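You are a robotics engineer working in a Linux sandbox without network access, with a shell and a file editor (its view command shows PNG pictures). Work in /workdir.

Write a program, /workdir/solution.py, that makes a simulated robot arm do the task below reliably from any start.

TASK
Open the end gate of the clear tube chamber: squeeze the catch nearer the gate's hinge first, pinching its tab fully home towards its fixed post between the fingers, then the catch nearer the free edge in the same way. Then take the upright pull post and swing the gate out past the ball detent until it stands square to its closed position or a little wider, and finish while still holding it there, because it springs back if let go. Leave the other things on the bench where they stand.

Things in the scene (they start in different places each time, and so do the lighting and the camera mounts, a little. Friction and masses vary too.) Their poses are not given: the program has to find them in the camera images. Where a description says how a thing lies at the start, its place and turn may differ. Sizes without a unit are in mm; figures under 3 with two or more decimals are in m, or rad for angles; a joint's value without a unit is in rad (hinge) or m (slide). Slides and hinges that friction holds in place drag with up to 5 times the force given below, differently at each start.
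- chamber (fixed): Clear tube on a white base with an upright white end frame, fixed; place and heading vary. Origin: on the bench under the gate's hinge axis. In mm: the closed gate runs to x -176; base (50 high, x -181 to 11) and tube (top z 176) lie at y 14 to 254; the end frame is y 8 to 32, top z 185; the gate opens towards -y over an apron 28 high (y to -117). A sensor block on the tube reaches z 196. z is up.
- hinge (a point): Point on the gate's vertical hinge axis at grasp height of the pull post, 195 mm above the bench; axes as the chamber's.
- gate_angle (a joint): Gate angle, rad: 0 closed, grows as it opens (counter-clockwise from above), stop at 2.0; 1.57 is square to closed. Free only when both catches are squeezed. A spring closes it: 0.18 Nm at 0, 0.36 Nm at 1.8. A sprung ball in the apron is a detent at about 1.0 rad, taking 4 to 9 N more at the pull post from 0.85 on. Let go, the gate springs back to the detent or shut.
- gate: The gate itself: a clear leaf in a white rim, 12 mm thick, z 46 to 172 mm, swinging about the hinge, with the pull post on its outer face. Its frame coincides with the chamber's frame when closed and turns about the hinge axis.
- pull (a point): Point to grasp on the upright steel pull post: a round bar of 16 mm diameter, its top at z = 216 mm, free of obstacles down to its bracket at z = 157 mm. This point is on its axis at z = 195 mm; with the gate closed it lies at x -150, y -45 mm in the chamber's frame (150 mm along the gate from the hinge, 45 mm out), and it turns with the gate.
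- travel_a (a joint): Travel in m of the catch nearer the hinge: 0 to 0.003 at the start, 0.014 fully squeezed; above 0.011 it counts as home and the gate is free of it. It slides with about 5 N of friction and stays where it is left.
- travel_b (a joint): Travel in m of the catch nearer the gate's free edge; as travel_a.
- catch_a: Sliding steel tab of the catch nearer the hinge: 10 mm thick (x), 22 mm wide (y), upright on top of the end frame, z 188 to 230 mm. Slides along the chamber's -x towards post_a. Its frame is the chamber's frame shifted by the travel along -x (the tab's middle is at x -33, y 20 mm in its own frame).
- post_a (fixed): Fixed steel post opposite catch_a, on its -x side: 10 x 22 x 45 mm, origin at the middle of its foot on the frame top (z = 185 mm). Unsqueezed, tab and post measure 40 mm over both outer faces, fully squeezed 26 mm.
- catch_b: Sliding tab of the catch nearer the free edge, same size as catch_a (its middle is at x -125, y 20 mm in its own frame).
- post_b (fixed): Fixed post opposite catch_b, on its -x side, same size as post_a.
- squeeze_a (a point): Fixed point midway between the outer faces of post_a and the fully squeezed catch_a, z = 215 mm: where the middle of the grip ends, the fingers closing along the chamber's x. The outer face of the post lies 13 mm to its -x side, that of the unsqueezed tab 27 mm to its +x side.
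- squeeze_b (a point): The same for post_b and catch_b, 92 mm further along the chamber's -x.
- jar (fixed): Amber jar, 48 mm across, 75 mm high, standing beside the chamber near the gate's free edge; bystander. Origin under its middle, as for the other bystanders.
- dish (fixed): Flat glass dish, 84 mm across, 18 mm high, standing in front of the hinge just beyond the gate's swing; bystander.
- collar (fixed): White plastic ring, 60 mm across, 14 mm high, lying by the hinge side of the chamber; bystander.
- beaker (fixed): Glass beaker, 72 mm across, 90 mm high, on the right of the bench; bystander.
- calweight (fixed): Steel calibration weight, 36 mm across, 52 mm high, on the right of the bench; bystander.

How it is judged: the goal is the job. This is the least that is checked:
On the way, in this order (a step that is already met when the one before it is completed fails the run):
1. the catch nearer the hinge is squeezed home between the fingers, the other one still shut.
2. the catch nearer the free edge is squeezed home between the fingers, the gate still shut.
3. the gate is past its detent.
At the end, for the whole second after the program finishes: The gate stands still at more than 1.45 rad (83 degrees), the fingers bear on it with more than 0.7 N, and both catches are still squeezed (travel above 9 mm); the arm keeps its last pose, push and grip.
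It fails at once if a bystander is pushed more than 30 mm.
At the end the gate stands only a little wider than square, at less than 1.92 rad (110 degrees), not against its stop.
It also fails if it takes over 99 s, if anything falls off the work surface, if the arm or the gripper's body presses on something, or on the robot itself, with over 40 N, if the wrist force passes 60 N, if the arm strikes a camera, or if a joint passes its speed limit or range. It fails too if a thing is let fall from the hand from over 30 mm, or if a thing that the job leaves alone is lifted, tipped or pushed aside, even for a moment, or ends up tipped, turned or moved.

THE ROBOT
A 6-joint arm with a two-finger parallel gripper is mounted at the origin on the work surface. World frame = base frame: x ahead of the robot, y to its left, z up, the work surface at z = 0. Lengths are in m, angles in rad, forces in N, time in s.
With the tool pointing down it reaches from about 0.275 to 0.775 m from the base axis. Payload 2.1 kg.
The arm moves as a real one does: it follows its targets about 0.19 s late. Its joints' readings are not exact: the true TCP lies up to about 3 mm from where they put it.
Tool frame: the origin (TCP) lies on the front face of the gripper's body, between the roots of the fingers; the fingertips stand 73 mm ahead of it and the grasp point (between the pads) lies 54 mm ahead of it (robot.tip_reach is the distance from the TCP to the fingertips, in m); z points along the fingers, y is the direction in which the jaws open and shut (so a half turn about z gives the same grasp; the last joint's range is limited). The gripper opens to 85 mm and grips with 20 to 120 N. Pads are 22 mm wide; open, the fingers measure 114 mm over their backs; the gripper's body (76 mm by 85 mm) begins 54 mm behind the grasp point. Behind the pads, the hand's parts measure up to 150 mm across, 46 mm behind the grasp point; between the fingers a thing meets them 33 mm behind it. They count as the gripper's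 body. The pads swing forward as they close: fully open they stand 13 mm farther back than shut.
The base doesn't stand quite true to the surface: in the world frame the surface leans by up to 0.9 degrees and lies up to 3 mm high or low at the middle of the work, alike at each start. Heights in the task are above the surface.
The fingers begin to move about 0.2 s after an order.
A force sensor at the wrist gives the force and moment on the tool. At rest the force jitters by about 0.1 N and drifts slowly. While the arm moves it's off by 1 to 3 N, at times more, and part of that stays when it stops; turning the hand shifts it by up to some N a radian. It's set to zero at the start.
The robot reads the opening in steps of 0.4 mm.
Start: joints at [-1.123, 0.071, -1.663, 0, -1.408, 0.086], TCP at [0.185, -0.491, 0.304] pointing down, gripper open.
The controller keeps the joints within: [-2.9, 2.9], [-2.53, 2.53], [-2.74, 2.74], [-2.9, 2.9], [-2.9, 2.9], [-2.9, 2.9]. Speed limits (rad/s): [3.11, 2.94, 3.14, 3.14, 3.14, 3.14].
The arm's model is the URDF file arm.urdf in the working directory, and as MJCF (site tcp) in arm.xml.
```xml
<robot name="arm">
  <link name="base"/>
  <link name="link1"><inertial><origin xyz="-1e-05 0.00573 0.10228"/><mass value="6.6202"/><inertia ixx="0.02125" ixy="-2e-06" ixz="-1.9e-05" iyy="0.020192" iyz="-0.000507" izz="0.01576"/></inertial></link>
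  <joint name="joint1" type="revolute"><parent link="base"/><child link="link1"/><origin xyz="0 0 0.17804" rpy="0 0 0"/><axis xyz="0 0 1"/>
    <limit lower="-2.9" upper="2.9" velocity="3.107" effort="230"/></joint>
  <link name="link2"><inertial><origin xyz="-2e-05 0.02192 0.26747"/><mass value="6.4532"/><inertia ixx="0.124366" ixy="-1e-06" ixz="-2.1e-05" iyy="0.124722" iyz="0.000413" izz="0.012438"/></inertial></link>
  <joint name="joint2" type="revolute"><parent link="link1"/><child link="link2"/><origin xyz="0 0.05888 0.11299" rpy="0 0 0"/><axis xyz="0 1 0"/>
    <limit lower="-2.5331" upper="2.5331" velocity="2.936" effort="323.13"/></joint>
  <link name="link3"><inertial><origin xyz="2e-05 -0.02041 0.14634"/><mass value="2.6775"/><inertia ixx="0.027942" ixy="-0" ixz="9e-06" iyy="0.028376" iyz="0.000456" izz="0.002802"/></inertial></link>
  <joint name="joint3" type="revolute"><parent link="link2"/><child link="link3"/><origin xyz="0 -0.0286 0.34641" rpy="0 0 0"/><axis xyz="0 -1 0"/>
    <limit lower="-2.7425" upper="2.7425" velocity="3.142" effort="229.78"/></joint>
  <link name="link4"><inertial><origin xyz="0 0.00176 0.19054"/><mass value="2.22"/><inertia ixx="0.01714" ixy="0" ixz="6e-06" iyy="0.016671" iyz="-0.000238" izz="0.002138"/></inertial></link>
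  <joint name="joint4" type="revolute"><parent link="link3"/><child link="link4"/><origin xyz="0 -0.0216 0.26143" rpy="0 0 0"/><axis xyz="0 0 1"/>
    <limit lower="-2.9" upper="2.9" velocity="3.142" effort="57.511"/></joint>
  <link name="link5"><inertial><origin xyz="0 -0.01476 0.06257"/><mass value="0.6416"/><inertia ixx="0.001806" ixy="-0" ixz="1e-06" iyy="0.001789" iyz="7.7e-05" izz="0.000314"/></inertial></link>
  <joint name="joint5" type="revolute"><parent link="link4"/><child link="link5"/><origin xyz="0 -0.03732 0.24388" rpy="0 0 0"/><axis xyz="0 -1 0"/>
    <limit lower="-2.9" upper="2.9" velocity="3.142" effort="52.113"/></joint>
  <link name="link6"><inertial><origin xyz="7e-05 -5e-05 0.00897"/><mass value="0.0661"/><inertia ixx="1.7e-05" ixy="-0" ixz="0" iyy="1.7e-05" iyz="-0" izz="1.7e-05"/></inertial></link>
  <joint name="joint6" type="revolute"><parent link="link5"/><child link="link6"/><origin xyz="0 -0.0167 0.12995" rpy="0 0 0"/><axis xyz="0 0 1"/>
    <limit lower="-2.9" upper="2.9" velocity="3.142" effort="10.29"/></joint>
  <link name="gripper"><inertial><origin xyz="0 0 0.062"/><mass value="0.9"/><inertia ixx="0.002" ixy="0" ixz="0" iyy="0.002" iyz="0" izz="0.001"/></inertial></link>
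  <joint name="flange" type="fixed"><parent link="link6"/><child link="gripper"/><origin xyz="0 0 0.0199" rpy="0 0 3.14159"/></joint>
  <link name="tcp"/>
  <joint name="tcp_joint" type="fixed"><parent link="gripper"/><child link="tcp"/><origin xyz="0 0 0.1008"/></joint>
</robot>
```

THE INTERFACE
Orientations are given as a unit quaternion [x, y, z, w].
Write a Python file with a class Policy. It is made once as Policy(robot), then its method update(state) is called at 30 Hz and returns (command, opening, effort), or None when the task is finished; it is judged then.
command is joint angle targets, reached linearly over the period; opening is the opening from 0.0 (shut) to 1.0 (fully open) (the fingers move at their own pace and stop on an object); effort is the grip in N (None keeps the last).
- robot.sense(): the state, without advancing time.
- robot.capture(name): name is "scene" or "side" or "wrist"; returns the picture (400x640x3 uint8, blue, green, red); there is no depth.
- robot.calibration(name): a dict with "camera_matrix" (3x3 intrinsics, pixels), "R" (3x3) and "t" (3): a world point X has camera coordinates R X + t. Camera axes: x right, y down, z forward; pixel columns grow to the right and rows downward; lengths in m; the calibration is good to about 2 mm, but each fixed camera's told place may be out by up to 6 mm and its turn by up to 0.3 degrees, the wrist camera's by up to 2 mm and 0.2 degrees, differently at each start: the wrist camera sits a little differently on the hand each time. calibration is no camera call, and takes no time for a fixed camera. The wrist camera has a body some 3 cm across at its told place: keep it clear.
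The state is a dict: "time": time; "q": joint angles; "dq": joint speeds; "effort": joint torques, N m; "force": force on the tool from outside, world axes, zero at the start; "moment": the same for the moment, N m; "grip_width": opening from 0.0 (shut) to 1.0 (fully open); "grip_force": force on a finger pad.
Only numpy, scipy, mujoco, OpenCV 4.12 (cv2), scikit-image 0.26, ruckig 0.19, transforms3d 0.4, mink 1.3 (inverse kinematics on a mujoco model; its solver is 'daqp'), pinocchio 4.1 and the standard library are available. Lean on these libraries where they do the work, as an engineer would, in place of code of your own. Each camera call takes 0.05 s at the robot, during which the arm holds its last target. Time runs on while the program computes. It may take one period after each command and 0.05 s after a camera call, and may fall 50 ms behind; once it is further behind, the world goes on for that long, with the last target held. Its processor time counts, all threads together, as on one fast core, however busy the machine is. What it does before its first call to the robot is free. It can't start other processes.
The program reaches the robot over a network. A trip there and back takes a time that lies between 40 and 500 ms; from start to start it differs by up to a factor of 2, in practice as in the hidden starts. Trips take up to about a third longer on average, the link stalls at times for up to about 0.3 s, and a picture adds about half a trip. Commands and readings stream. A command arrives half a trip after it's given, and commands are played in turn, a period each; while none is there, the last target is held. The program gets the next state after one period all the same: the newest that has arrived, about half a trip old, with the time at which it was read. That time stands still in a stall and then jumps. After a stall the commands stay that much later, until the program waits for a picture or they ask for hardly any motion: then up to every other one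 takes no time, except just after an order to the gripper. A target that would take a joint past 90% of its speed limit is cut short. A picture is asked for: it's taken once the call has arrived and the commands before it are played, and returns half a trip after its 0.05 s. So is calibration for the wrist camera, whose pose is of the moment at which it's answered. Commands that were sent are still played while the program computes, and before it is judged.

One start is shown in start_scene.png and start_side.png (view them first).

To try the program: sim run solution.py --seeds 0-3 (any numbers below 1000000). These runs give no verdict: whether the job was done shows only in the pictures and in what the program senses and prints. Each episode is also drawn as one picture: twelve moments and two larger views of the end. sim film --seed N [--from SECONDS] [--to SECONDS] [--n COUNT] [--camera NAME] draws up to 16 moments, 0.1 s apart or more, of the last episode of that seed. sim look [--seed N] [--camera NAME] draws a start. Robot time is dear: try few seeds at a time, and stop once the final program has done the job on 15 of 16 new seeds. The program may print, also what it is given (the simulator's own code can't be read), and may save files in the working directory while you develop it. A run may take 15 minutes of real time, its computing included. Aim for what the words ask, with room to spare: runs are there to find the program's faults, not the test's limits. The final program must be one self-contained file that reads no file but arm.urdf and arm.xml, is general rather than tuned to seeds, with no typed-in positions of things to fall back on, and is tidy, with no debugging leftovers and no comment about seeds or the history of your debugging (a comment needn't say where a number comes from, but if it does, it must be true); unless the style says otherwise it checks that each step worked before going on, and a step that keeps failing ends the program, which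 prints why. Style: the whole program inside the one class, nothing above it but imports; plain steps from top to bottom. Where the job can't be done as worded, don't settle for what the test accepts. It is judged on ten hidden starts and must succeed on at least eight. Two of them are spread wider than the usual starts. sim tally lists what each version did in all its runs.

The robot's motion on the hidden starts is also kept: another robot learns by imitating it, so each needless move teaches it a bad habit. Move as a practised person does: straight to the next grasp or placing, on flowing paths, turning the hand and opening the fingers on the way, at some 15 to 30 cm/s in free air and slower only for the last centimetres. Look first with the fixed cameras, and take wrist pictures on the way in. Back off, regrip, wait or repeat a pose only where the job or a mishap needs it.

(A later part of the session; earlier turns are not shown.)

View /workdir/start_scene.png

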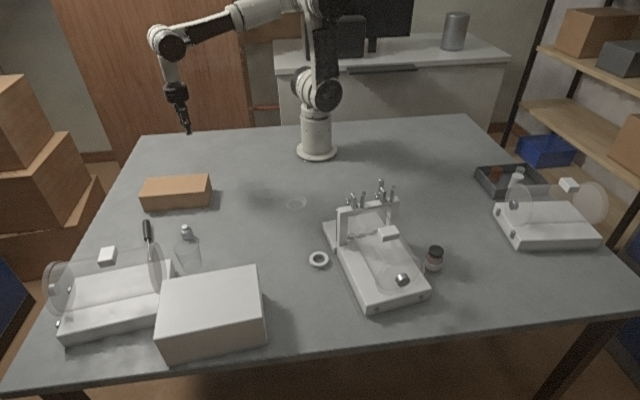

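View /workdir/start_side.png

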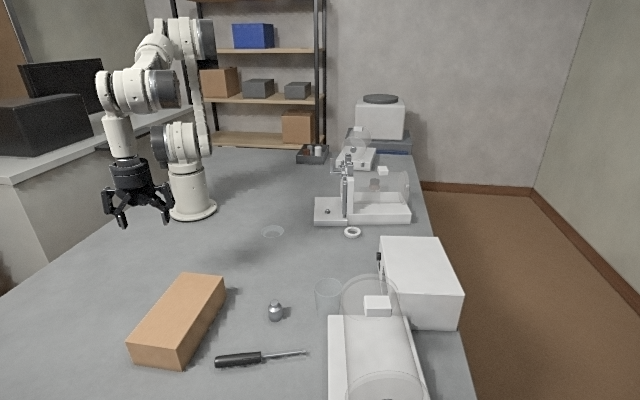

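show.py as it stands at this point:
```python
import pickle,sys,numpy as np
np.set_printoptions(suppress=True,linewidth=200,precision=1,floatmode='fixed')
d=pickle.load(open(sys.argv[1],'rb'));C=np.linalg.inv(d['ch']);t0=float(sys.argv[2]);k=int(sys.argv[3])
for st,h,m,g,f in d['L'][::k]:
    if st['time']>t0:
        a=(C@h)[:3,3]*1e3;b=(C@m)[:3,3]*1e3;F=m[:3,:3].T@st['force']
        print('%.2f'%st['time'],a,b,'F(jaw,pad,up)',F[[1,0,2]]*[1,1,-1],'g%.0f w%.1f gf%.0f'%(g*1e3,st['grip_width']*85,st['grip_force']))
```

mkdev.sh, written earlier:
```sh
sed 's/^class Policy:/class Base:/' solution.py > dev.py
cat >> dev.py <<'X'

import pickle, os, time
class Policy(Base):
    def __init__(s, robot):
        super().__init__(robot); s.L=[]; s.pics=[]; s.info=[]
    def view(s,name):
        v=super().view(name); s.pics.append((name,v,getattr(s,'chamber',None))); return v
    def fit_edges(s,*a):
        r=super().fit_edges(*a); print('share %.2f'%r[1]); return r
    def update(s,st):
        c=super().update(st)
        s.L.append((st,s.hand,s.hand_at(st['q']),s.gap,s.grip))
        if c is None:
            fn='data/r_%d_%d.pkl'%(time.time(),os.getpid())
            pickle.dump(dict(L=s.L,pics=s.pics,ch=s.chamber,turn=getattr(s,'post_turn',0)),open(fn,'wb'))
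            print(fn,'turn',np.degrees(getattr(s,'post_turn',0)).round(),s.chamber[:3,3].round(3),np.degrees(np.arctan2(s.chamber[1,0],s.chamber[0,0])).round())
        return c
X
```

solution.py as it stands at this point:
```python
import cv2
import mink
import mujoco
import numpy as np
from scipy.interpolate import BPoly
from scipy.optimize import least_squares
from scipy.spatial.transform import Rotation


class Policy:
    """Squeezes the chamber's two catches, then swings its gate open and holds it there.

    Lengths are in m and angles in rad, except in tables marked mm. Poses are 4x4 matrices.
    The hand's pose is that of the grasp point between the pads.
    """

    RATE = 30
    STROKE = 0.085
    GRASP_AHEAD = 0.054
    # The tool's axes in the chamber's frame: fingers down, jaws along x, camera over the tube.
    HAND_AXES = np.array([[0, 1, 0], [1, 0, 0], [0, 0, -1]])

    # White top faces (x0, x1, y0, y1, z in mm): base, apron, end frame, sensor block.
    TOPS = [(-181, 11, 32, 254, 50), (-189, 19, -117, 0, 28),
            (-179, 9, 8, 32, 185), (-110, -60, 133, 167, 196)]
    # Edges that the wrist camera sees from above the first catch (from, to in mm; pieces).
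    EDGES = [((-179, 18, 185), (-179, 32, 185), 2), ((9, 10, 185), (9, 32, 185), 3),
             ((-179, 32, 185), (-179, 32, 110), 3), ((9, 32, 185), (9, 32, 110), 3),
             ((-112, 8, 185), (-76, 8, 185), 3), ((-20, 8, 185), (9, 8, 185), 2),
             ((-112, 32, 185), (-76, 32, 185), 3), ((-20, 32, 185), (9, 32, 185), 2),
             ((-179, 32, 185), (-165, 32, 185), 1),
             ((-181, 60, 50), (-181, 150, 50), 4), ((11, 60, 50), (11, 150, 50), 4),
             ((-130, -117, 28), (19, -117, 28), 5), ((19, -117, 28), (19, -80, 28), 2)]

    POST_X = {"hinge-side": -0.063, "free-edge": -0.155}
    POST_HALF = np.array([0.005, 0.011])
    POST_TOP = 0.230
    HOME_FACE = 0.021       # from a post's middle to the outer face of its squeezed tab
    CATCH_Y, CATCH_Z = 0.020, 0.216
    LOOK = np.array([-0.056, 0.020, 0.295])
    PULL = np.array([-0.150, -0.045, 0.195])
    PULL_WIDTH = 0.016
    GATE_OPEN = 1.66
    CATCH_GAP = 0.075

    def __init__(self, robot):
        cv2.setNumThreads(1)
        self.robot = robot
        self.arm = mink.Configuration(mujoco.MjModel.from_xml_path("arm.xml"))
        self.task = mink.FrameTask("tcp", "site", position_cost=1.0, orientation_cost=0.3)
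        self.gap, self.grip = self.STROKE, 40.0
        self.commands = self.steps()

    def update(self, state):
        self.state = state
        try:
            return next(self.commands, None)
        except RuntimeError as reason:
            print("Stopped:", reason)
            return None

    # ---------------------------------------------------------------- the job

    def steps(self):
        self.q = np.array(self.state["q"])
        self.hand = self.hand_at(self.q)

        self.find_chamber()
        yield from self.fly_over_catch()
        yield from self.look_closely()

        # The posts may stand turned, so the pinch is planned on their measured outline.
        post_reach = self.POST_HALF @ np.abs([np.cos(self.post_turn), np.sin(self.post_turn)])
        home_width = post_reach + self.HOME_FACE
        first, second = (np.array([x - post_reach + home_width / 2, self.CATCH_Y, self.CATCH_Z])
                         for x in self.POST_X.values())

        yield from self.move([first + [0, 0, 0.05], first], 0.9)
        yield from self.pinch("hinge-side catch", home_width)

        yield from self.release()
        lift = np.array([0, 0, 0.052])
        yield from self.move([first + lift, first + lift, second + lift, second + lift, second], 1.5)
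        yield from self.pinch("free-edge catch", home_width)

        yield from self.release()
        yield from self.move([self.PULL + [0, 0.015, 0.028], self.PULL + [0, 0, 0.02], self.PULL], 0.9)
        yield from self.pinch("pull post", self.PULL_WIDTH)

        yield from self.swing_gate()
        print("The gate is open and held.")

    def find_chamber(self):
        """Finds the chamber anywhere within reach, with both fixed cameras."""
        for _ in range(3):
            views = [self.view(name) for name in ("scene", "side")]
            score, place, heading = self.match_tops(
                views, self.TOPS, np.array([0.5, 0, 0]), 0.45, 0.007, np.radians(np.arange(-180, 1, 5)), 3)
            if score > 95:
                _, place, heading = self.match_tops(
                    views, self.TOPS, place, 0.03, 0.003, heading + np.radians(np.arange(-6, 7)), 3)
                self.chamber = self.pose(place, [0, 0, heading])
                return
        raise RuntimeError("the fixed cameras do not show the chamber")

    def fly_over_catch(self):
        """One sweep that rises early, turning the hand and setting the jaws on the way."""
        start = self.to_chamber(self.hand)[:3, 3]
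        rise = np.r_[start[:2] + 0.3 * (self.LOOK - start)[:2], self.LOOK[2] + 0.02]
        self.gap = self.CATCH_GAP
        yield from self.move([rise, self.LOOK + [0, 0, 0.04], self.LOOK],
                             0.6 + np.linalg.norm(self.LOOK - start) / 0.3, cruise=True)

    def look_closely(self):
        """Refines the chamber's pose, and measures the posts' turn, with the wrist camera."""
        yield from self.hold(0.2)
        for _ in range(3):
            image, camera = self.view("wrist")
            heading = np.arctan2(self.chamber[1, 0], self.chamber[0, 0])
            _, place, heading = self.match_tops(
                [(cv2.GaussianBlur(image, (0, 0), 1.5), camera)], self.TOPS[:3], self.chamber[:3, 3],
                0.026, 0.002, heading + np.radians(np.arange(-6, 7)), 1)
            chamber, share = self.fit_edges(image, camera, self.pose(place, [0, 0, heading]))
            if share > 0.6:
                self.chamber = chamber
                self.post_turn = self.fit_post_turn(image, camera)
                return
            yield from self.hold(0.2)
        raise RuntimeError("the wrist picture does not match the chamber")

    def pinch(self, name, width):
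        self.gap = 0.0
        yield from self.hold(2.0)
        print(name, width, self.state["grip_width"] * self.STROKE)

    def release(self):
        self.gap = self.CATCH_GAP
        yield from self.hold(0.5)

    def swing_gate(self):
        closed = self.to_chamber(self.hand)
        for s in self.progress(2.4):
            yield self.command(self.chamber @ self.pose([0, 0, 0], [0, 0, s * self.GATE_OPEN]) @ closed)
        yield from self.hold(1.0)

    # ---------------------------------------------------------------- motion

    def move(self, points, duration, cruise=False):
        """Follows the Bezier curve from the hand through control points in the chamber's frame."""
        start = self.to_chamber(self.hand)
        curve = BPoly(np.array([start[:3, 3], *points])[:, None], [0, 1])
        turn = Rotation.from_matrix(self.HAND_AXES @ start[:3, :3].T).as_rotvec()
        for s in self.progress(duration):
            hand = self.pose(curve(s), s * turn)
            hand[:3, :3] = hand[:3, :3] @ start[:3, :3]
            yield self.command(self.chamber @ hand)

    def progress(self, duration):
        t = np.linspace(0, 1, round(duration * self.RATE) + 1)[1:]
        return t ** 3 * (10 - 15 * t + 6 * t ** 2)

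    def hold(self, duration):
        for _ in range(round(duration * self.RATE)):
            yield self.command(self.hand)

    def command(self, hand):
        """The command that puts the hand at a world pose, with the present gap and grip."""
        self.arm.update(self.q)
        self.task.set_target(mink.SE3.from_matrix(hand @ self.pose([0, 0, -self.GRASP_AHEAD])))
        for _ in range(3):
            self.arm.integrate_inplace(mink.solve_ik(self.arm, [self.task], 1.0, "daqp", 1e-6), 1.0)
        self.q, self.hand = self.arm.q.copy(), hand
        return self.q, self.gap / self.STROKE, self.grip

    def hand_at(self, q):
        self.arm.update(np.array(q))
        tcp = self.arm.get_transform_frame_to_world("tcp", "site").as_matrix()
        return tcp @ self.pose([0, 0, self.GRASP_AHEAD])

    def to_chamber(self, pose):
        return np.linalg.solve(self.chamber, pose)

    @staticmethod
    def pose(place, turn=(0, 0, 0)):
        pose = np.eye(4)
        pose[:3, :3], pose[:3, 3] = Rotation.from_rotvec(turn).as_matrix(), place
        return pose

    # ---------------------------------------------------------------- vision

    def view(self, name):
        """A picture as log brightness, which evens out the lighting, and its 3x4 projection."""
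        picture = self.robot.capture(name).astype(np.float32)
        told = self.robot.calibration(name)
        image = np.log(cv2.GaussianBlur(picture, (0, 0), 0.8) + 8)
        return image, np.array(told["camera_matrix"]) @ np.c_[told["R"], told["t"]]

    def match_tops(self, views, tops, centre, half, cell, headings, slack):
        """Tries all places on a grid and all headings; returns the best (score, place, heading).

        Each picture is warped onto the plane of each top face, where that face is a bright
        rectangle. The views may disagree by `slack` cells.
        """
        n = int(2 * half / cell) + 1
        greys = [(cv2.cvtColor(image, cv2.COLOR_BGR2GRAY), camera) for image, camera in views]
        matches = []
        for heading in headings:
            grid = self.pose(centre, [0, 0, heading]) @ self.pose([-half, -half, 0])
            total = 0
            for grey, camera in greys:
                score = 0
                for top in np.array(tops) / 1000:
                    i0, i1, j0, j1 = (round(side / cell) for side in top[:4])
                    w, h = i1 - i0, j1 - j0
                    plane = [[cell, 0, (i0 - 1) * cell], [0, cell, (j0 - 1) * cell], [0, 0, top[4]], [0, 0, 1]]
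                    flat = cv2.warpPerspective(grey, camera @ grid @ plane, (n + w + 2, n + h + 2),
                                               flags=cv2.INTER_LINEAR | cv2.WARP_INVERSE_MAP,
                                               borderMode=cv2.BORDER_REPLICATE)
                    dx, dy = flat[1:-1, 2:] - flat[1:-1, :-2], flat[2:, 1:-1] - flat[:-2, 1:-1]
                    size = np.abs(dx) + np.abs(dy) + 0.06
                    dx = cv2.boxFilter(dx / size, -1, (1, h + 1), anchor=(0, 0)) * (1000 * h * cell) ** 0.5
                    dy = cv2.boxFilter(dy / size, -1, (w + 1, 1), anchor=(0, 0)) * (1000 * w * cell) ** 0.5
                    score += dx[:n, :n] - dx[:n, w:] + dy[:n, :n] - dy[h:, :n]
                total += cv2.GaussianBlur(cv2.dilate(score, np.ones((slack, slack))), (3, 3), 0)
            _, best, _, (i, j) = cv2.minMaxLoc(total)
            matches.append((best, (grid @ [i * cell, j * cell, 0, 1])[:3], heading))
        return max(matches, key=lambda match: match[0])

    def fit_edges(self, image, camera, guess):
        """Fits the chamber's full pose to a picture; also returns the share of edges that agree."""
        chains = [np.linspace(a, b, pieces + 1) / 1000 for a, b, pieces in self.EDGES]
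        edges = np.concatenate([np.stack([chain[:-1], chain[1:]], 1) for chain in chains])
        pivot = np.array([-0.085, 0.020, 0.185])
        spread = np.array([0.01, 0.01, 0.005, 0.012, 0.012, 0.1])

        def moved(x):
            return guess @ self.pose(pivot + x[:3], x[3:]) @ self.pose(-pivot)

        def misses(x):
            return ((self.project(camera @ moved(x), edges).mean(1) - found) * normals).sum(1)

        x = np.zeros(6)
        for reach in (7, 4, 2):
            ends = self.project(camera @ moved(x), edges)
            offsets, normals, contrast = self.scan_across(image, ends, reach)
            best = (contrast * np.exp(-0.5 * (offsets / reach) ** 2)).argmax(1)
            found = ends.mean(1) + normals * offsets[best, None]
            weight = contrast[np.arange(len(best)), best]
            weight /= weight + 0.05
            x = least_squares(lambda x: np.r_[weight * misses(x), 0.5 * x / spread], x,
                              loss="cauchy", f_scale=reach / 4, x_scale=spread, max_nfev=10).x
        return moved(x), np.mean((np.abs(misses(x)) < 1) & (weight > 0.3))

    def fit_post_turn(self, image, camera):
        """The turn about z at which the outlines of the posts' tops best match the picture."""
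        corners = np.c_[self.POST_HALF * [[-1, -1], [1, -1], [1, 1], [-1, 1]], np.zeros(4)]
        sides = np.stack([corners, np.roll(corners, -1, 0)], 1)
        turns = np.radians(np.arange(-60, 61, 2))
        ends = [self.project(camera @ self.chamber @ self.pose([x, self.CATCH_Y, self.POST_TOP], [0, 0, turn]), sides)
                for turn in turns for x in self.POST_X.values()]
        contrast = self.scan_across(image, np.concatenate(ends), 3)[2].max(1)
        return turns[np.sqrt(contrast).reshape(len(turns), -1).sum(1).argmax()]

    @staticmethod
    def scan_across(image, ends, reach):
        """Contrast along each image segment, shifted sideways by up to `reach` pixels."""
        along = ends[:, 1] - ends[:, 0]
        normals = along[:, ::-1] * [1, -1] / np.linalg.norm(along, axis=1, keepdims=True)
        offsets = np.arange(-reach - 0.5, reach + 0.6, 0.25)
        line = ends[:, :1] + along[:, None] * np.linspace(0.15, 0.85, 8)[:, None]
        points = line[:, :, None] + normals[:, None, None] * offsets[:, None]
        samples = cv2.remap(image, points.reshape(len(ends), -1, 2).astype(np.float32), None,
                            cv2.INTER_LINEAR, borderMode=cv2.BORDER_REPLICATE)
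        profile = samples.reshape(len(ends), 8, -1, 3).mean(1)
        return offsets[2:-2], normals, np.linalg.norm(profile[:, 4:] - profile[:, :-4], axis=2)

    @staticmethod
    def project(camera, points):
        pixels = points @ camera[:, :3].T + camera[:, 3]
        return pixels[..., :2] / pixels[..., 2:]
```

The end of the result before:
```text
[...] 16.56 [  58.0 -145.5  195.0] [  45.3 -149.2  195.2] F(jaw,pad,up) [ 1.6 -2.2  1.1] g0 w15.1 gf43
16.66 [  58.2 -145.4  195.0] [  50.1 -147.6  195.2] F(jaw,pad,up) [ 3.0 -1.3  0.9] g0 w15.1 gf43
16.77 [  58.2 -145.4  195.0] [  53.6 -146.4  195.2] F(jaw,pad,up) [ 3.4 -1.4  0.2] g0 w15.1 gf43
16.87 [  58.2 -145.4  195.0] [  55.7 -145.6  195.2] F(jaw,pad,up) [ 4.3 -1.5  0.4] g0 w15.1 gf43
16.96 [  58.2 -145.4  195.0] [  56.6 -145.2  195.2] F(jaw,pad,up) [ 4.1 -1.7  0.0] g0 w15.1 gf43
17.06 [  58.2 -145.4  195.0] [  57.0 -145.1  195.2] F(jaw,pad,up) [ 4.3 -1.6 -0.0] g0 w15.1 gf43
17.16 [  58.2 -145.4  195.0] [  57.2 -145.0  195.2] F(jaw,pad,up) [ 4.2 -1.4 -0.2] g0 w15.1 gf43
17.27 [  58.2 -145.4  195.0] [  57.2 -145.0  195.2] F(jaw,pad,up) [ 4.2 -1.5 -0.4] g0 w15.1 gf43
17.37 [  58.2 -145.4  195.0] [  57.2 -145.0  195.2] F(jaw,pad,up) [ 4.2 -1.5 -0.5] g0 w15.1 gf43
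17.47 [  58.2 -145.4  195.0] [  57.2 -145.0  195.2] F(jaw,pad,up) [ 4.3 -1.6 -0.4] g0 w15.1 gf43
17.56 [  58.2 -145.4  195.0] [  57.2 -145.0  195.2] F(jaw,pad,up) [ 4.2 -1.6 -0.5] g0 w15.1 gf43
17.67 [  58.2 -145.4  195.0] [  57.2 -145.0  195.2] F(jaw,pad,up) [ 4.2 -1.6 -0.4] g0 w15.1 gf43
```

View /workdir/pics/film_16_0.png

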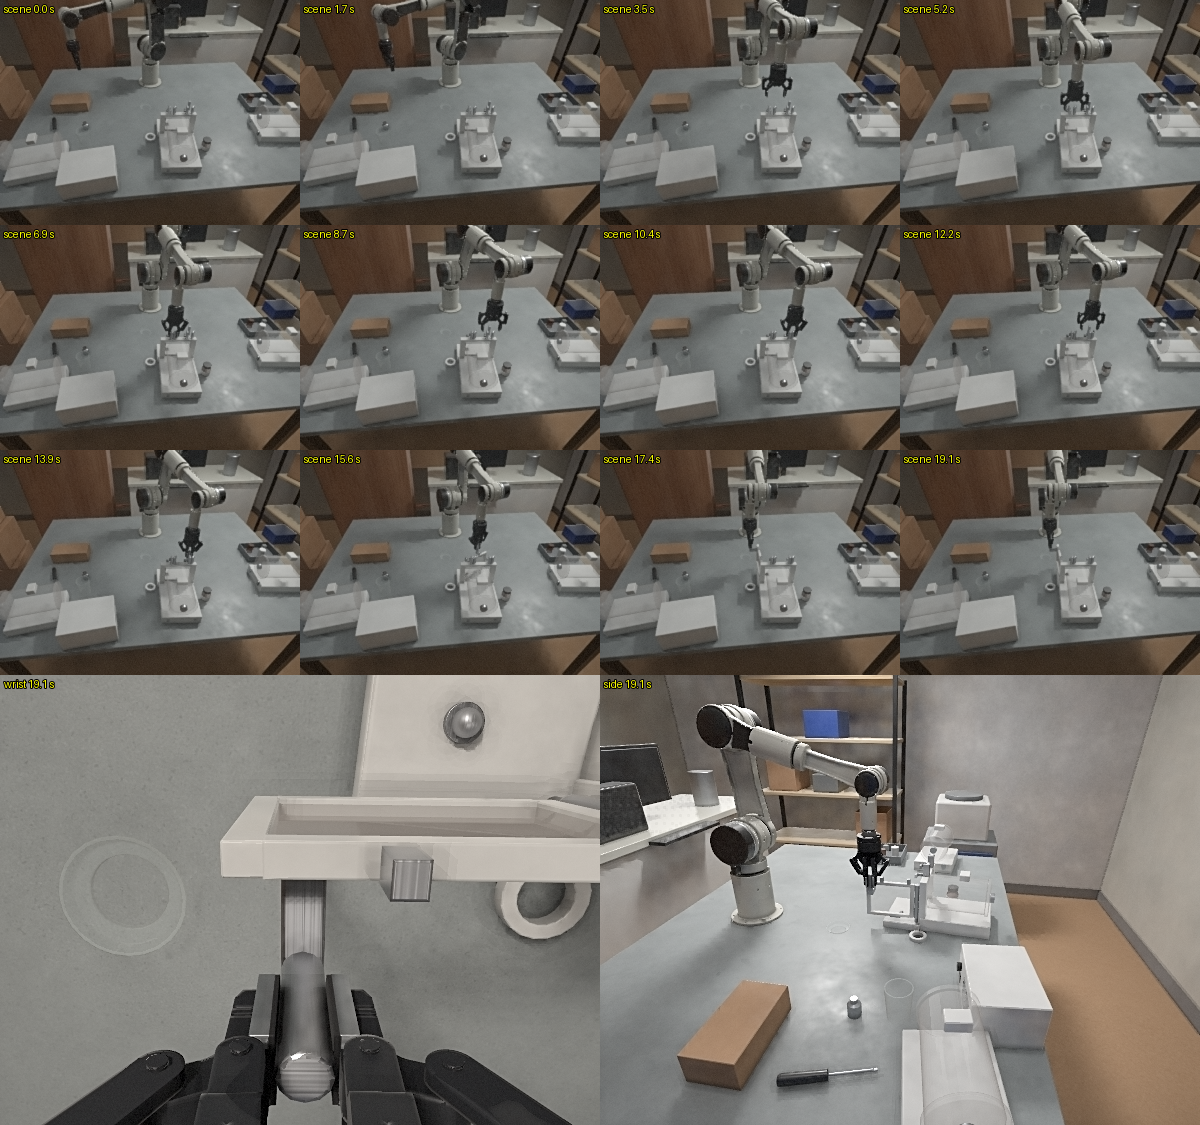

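```bash
cd /workdir; python show.py data/r_1799222806_4591.pkl 0 1 | awk '($1>5.28&&$1<5.62)||($1>9.35&&$1<9.6)||($1>12.95&&$1<13.15)||($1>3.3&&$1<4.4)'; sim film --seed 0 --from 4.6 --to 12.6 --n 6 --camera wrist
```

```text
3.34 [-62.4  14.2 297.8] [-60.2  12.5 301.6] F(jaw,pad,up) [ 1.6 -2.3 -0.3] g75 w74.9 gf0
3.37 [-62.4  14.2 297.7] [-60.5  12.7 301.2] F(jaw,pad,up) [ 1.7 -2.6 -0.1] g75 w74.9 gf0
3.40 [-62.4  14.2 297.7] [-60.9  13.1 300.7] F(jaw,pad,up) [ 1.5 -2.8  0.2] g75 w74.9 gf0
3.43 [-62.4  14.2 297.7] [-61.2  13.3 300.2] F(jaw,pad,up) [ 1.2 -2.7  0.4] g75 w74.9 gf0
3.48 [-62.4  14.2 297.7] [-61.5  13.5 299.7] F(jaw,pad,up) [ 1.1 -2.7 -0.2] g75 w74.9 gf0
3.51 [-62.4  14.2 297.7] [-61.6  13.7 299.4] F(jaw,pad,up) [ 1.0 -2.5 -0.3] g75 w74.9 gf0
3.53 [-62.4  14.2 297.7] [-61.7  13.8 299.2] F(jaw,pad,up) [ 1.1 -2.4 -0.5] g75 w74.9 gf0
3.57 [-62.4  14.2 297.7] [-61.9  13.9 299.0] F(jaw,pad,up) [ 1.5 -2.6 -0.1] g75 w74.9 gf0
3.61 [-62.4  14.2 297.7] [-62.0  14.0 298.7] F(jaw,pad,up) [ 1.0 -2.8 -0.4] g75 w74.9 gf0
3.64 [-62.4  14.2 297.7] [-62.1  14.1 298.6] F(jaw,pad,up) [ 1.3 -2.8 -0.4] g75 w74.9 gf0
3.67 [-62.4  14.2 297.7] [-62.1  14.2 298.5] F(jaw,pad,up) [ 1.3 -2.8 -0.1] g75 w74.9 gf0
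3.70 [-62.4  14.2 297.6] [-62.2  14.2 298.4] F(jaw,pad,up) [ 1.3 -2.7 -0.0] g75 w74.9 gf0
4.03 [-62.4  14.2 297.4] [-62.4  14.3 298.0] F(jaw,pad,up) [ 1.2 -2.7 -0.1] g75 w74.9 gf0
4.07 [-62.3  14.3 296.9] [-62.5  14.3 297.9] F(jaw,pad,up) [ 1.2 -2.7  0.2] g75 w74.9 gf0
4.09 [-62.2  14.5 296.0] [-62.5  14.3 297.9] F(jaw,pad,up) [ 1.2 -2.7 -0.0] g75 w74.9 gf0
4.12 [-62.0  14.7 294.6] [-62.5  14.3 297.9] F(jaw,pad,up) [ 1.3 -2.7 -0.0] g75 w74.9 gf0
4.16 [-61.7  15.0 292.7] [-62.5  14.3 297.9] F(jaw,pad,up) [ 1.4 -2.7  0.0] g75 w74.9 gf0
4.20 [-61.4  15.4 290.2] [-62.5  14.3 297.9] F(jaw,pad,up) [ 1.2 -2.7  0.1] g75 w74.9 gf0
4.22 [-61.0  15.9 287.2] [-62.5  14.3 297.9] F(jaw,pad,up) [ 1.2 -2.6  0.1] g75 w74.9 gf0
4.27 [-60.6  16.4 283.6] [-62.5  14.4 297.8] F(jaw,pad,up) [ 1.3 -2.6  0.2] g75 w74.9 gf0
4.29 [-60.2  16.9 279.4] [-62.5  14.4 297.6] F(jaw,pad,up) [ 1.2 -2.8  0.1] g75 w74.9 gf0
4.33 [-59.8  17.4 274.7] [-62.5  14.5 297.2] F(jaw,pad,up) [ 1.2 -2.9  0.2] g75 w74.9 gf0
4.37 [-59.4  17.9 269.7] [-62.5  14.7 296.3] F(jaw,pad,up) [ 1.0 -3.1 -0.0] g75 w74.9 gf0
5.30 [-57.6  20.0 216.0] [-57.8  20.2 216.9] F(jaw,pad,up) [ 1.3 -2.5  0.0] g0 w62.3 gf0
5.33 [-57.6  20.0 216.0] [-57.7  20.2 216.8] F(jaw,pad,up) [ 1.3 -2.6  0.1] g0 w57.3 gf0
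5.37 [-57.6  20.0 216.0] [-57.7  20.2 216.7] F(jaw,pad,up) [ 3.5 -3.1  5.5] g0 w52.6 gf4
5.40 [-57.6  20.0 216.0] [-57.0  20.3 216.8] F(jaw,pad,up) [ 9.1 -4.1  8.3] g0 w47.6 gf4
5.42 [-57.6  20.0 216.0] [-56.6  20.4 216.9] F(jaw,pad,up) [10.1 -3.6  8.8] g0 w43.6 gf4
5.47 [-57.6  20.0 216.0] [-56.2  20.5 216.9] F(jaw,pad,up) [10.0 -2.9  8.7] g0 w37.1 gf4
5.49 [-57.6  20.0 216.0] [-56.9  20.5 217.0] F(jaw,pad,up) [-16.3  -5.0  25.4] g0 w33.5 gf19
5.53 [-57.6  20.0 216.0] [-58.9  20.5 217.4] F(jaw,pad,up) [-0.5 -6.1  8.9] g0 w29.2 gf41
5.57 [-57.6  20.0 216.0] [-58.8  20.5 217.4] F(jaw,pad,up) [-4.8 -4.2 11.1] g0 w29.2 gf42
5.59 [-57.6  20.0 216.0] [-58.8  20.5 217.4] F(jaw,pad,up) [-4.3 -3.5 11.3] g0 w29.2 gf42
9.36 [-149.6   20.0  216.0] [-149.5   20.1  216.5] F(jaw,pad,up) [ 1.1 -2.6  0.2] g0 w53.7 gf0
9.39 [-149.6   20.0  216.0] [-148.8   20.3  216.7] F(jaw,pad,up) [ 9.7 -4.7  8.7] g0 w48.6 gf4
9.43 [-149.6   20.0  216.0] [-148.4   20.5  216.8] F(jaw,pad,up) [ 9.5 -3.3  8.4] g0 w43.6 gf4
9.45 [-149.6   20.0  216.0] [-148.4   20.5  216.8] F(jaw,pad,up) [ 9.3 -2.5  8.0] g0 w39.6 gf4
9.45 [-149.6   20.0  216.0] [-148.4   20.5  216.8] F(jaw,pad,up) [ 9.3 -2.5  8.0] g0 w39.6 gf4
9.53 [-149.6   20.0  216.0] [-150.9   20.5  217.2] F(jaw,pad,up) [ 1.5 -3.9  8.0] g0 w29.5 gf42
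9.56 [-149.6   20.0  216.0] [-150.9   20.5  217.2] F(jaw,pad,up) [-2.2 -3.5  6.5] g0 w29.5 gf43
12.97 [-150.0  -45.0  195.0] [-149.9  -45.0  194.7] F(jaw,pad,up) [ 1.2 -2.4  0.2] g0 w23.1 gf0
12.99 [-150.0  -45.0  195.0] [-149.9  -45.0  194.7] F(jaw,pad,up) [ 1.2 -2.4  0.2] g0 w19.5 gf0
13.03 [-150.0  -45.0  195.0] [-151.5  -45.2  194.8] F(jaw,pad,up) [-11.3  -5.7  13.5] g0 w15.1 gf42
13.06 [-150.0  -45.0  195.0] [-151.5  -45.1  194.9] F(jaw,pad,up) [-5.9 -3.6 -2.9] g0 w15.1 gf43
13.09 [-150.0  -45.0  195.0] [-151.5  -45.1  194.9] F(jaw,pad,up) [-4.7 -2.7 -1.0] g0 w15.1 gf43
13.13 [-150.0  -45.0  195.0] [-151.5  -45.1  194.9] F(jaw,pad,up) [-5.2 -3.0 -0.2] g0 w15.1 gf43
picture: /workdir/pics/part_0_0.png
```

View /workdir/pics/part_0_0.png

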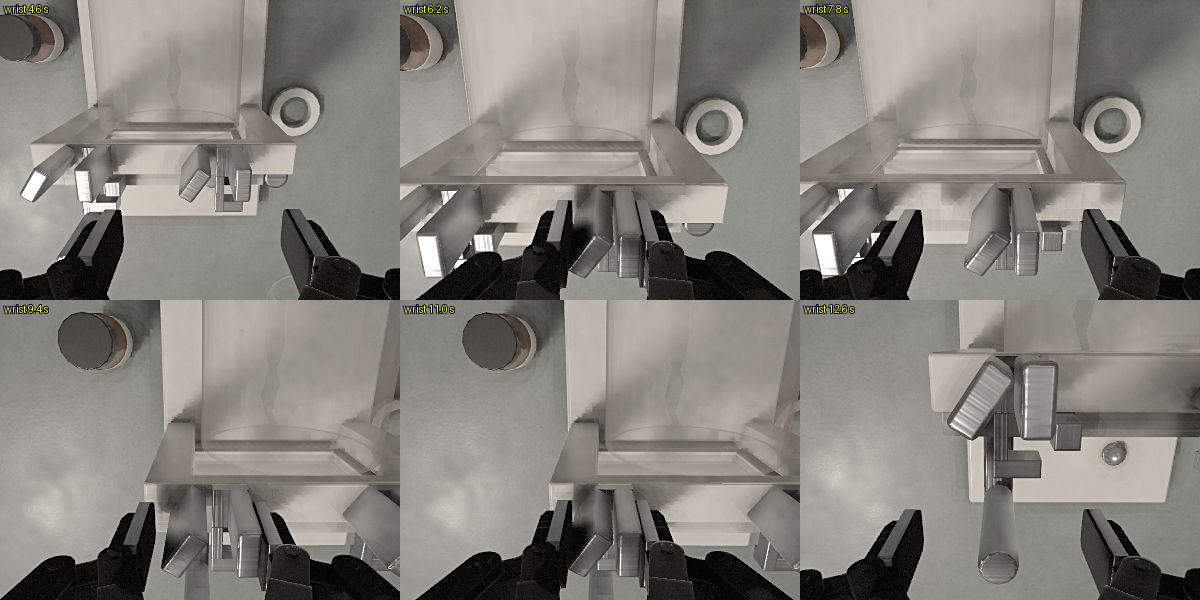

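```bash
cd /workdir; python - <<'E'
s=open('solution.py').read()
def rep(a,b):
    global s
    assert s.count(a)==1,a
    s=s.replace(a,b)
def between(a,b,new):
    global s
    i,j=s.index(a),s.index(b); s=s[:i]+new+s[j:]
rep("import numpy as np\n","import numpy as np\nimport ruckig\n")
between("    POST_X =","    def __init__",'''    # The catches and the pull post in the chamber's frame.
    POST_X = (-0.063, -0.155)
    POST_HALF = np.array([0.005, 0.011])
    POST_TOP = 0.230
    HOME_FACE = 0.021  # from a post's middle to the outer face of its squeezed tab
    TRAVEL = 0.014
    CATCH_Y, CATCH_Z = 0.020, 0.216
    PULL = np.array([-0.150, -0.045, 0.195])
    PULL_WIDTH = 0.016

    LOOK = np.array([-0.056, 0.020, 0.295])  # where the hand takes its picture
    APPROACH_GAP = 0.076
    GATE_OPEN = np.radians(95)
    FORCE_LIMIT = 40.0

''')
rep("self.STROKE, 40.0","self.STROKE, 45.0")
between("        self.find_chamber()\n","    def find_chamber",'''        # Find the chamber from afar, then precisely on the way in to the first catch.
        self.find_chamber()
        yield from self.fly_over_catch()
        yield from self.look_closely()

        # The posts can stand turned, so the pinches are planned on their measured outline.
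        post_reach = self.POST_HALF @ np.abs([np.cos(self.post_turn), np.sin(self.post_turn)])
        home_width = post_reach + self.HOME_FACE
        first, second = (np.array([x - post_reach + home_width / 2, self.CATCH_Y, self.CATCH_Z])
                         for x in self.POST_X)

        # Squeeze the catch nearer the hinge.
        yield from self.move([first + [0, 0, 0.05], first], 0.15)
        yield from self.pinch("the catch nearer the hinge", home_width + 2 * self.TRAVEL, home_width)
        self.centre_on_pinch()

        # Hop over to the catch nearer the free edge and squeeze it.
        yield from self.release()
        lift = [0, 0, 0.058]
        yield from self.move([first + lift, first + lift, second + lift, second + lift, second], 0.18)
        yield from self.pinch("the catch nearer the free edge", home_width + 2 * self.TRAVEL, home_width)

        # Slide the open fingers off the catch and down around the pull post, and take it.
        yield from self.release()
        yield from self.move([self.PULL + [0, 0.015, 0.028], self.PULL + [0, 0, 0.02], self.PULL], 0.15)
        yield from self.pinch("the pull post", self.PULL_WIDTH + 0.006, self.PULL_WIDTH + 0.001)

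        # Swing the gate open and keep hold of it.
        yield from self.swing_gate()

''')
rep("score > 95","score > 90")
between("        self.gap = self.CATCH_GAP\n        yield from self.move([rise","    def look_closely",'''        self.gap = self.APPROACH_GAP
        yield from self.move([rise, self.LOOK + [0, 0, 0.04], self.LOOK], 0.29)

''')
between("    def pinch(","    def hold(",'''    def pinch(self, name, touch_width, width):
        """Closes the fingers, gently from `touch_width` on, until they grip at just under `width`."""
        for self.gap in np.linspace(self.gap, touch_width, round((self.gap - touch_width) / 0.005) + 1)[1:]:
            yield self.command(self.hand)
        for self.gap in np.arange(touch_width, width - 0.006, -0.002):
            yield self.command(self.hand)
        self.gap = 0.0
        for self.grip in (45.0, 70.0, 100.0):
            for _ in range(round(1.5 * self.RATE)):
                yield self.command(self.hand)
                if self.width() < width - 0.006:
                    raise RuntimeError(f"the fingers missed {name}")
                if self.width() < width and self.state["grip_force"] > 0.8 * self.grip:
                    yield from self.hold(0.1)
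                    return
        raise RuntimeError(f"the fingers stop at {1000 * self.width():.1f} mm on {name}")

    def centre_on_pinch(self):
        """A pinch pulls the hand onto the catch's true middle: shifts the chamber's pose to match."""
        shift = (self.to_chamber(self.hand_at(self.state["q"])) - self.to_chamber(self.hand))[0, 3]
        self.chamber = self.chamber @ self.pose([np.clip(shift, -0.003, 0.003), 0, 0])

    def release(self):
        self.gap = self.APPROACH_GAP
        yield from self.hold(0.15)

    def swing_gate(self):
        """Carries the pull post round the hinge, the hand turning with the gate."""
        closed = self.to_chamber(self.hand)
        for s in self.progress(self.GATE_OPEN * np.linalg.norm(self.PULL[:2]), 0.15):
            yield self.command(self.chamber @ self.pose([0, 0, 0], [0, 0, s * self.GATE_OPEN]) @ closed)
            self.check_force()
            self.check_post_held()
        for _ in range(3 * self.RATE):
            yield self.command(self.hand)
            self.check_post_held()
            x, y = self.to_chamber(self.hand_at(self.state["q"]))[:2, 3]
            angle = np.angle(complex(x, y) / complex(*self.PULL[:2]))
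            if angle > np.pi / 2 and np.abs(self.state["dq"]).max() < 0.02:
                print(f"Holding the gate open at {np.degrees(angle):.0f} degrees.")
                return
        raise RuntimeError(f"the gate has not come to rest past square: {np.degrees(angle):.0f} degrees")

    def check_post_held(self):
        if self.width() < self.PULL_WIDTH - 0.005:
            raise RuntimeError("the pull post slipped out of the fingers")

    def check_force(self):
        if np.linalg.norm(self.state["force"]) > self.FORCE_LIMIT:
            raise RuntimeError("the hand is blocked")

    def width(self):
        return self.state["grip_width"] * self.STROKE

    # ---------------------------------------------------------------- motion

    def move(self, points, speed):
        """Follows the Bezier curve from the hand through control points in the chamber's frame."""
        start = self.to_chamber(self.hand)
        turn = Rotation.from_matrix(self.HAND_AXES @ start[:3, :3].T).as_rotvec()
        curve = BPoly(np.array([start[:3, 3], *points])[:, None], [0, 1])
        knots = np.linspace(0, 1, 400)
        arc = np.r_[0, np.cumsum(np.linalg.norm(np.diff(curve(knots), axis=0), axis=1))]
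        for s in self.progress(arc[-1], speed):
            hand = self.pose(curve(np.interp(s * arc[-1], arc, knots)), s * turn)
            hand[:3, :3] = hand[:3, :3] @ start[:3, :3]
            yield self.command(self.chamber @ hand)
            self.check_force()

    def progress(self, length, speed):
        """The share of a path covered at each period, with a smooth start and stop."""
        limits, profile = ruckig.InputParameter(1), ruckig.Trajectory(1)
        limits.current_position, limits.target_position = [0.0], [length]
        limits.max_velocity, limits.max_acceleration, limits.max_jerk = [speed], [0.6], [2.5]
        ruckig.Ruckig(1).calculate(limits, profile)
        times = np.linspace(0, profile.duration, int(profile.duration * self.RATE) + 2)[1:]
        return [profile.at_time(t)[0][0] / length for t in times]

''')
rep('''        self.q, self.hand = self.arm.q.copy(), hand
''','''        if np.linalg.norm(self.task.compute_error(self.arm)) > 0.005:
            raise RuntimeError("the path leaves the arm's reach")
        self.q, self.hand = self.arm.q.copy(), hand
''')
rep("for turn in turns for x in self.POST_X.values()]","for turn in turns for x in self.POST_X]")
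rep("self.TOPS[:3], self.chamber","self.TOPS[:3], self.chamber")
open('solution.py','w').write(s)
E
cat > sum.py <<'E'
import pickle,sys,glob,numpy as np
np.set_printoptions(suppress=True,linewidth=200,precision=1,floatmode='fixed')
for f in sorted(glob.glob('data/r_*'))[-int(sys.argv[1]):]:
    d=pickle.load(open(f,'rb'));C=np.linalg.inv(d['ch']);L=d['L']
    g=np.array([l[3] for l in L]);w=np.array([l[0]['grip_width']*85 for l in L]);gf=np.array([l[0]['grip_force'] for l in L]);F=np.array([np.linalg.norm(l[0]['force']) for l in L])
    P=np.array([(C@l[2])[:3,3]*1e3 for l in L])
    on=gf>30; st=np.where(on[1:]&~on[:-1])[0]+1; en=np.where(~on[1:]&on[:-1])[0]
    free=(gf==0)&(w>65)
    print(f[7:],'coarse err',(C@d['pics'][-1][2]@[-.055,.02,.2,1])[:3]*1e3-[-55,20,200],'w',w[en],w[-1].round(1),'x',P[en,0],'Ffree %.0f Fswing %.0f Fend %.0f gf %.0f'%(F[free].max(),F[st[-1]+6:].max(),F[-1],gf[-1]),'q6 %.2f'%L[-1][0]['q'][5])
E
sh mkdev.sh; sim run dev.py --seeds 1-4; python sum.py 4
```

```text
seed 1: ran (15.75 s, 0.12 s of it while the program computed)
  peaks (forces smoothed over 0.04 s; joint_speed as a share of its limit): {'wrist_N': 21.54, 'joint_speed': 0.4}
  printed:
    share 0.92
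    Holding the gate open at 95 degrees.
    data/r_1799222910_5482.pkl turn -34.0 [ 0.58   0.177 -0.001] -57.0
seed 2: ran (15.27 s, 0.12 s of it while the program computed)
  peaks (forces smoothed over 0.04 s; joint_speed as a share of its limit): {'wrist_N': 24.48, 'joint_speed': 0.39}
  printed:
    share 1.00
    Holding the gate open at 95 degrees.
    data/r_1799222909_5481.pkl turn -34.0 [ 0.643  0.073 -0.003] -78.0
seed 3: ran (15.29 s, 0.12 s of it while the program computed)
  peaks (forces smoothed over 0.04 s; joint_speed as a share of its limit): {'wrist_N': 29.9, 'joint_speed': 0.42}
  printed:
    share 1.00
    Holding the gate open at 95 degrees.
    data/r_1799222910_5484.pkl turn -34.0 [ 0.537  0.066 -0.003] -50.0
seed 4: ran (15.53 s, 0.12 s of it while the program computed)
  peaks (forces smoothed over 0.04 s; joint_speed as a share of its limit): {'wrist_N': 22.89, 'joint_speed': 0.38}
  printed:
    share 0.89
    Holding the gate open at 95 degrees.
    data/r_1799222910_5483.pkl turn -36.0 [ 0.674 -0.036 -0.006] -83.0
seed 1 drawn, picture: /workdir/pics/film_20_1.png
seed 2 drawn, picture: /workdir/pics/film_20_2.png
seed 3 drawn, picture: /workdir/pics/film_20_3.png
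seed 4 drawn, picture: /workdir/pics/film_20_4.png
4 run
1799222909_5481.pkl coarse err [-3.4  4.8  2.2] w [29.2 29.5] 15.1 x [ -57.6 -149.7] Ffree 3 Fswing 12 Fend 10 gf 44 q6 -1.81
1799222910_5482.pkl coarse err [1.5 1.2 0.4] w [29.2 29.5] 15.1 x [ -57.7 -149.6] Ffree 5 Fswing 22 Fend 7 gf 44 q6 -2.05
1799222910_5483.pkl coarse err [-1.7 -6.0  5.5] w [29.2 29.5] 15.1 x [ -57.8 -149.8] Ffree 4 Fswing 14 Fend 6 gf 45 q6 -1.93
1799222910_5484.pkl coarse err [7.8 0.9 2.1] w [29.2 29.5] 15.1 x [ -57.6 -149.7] Ffree 4 Fswing 23 Fend 9 gf 44 q6 -2.42
```

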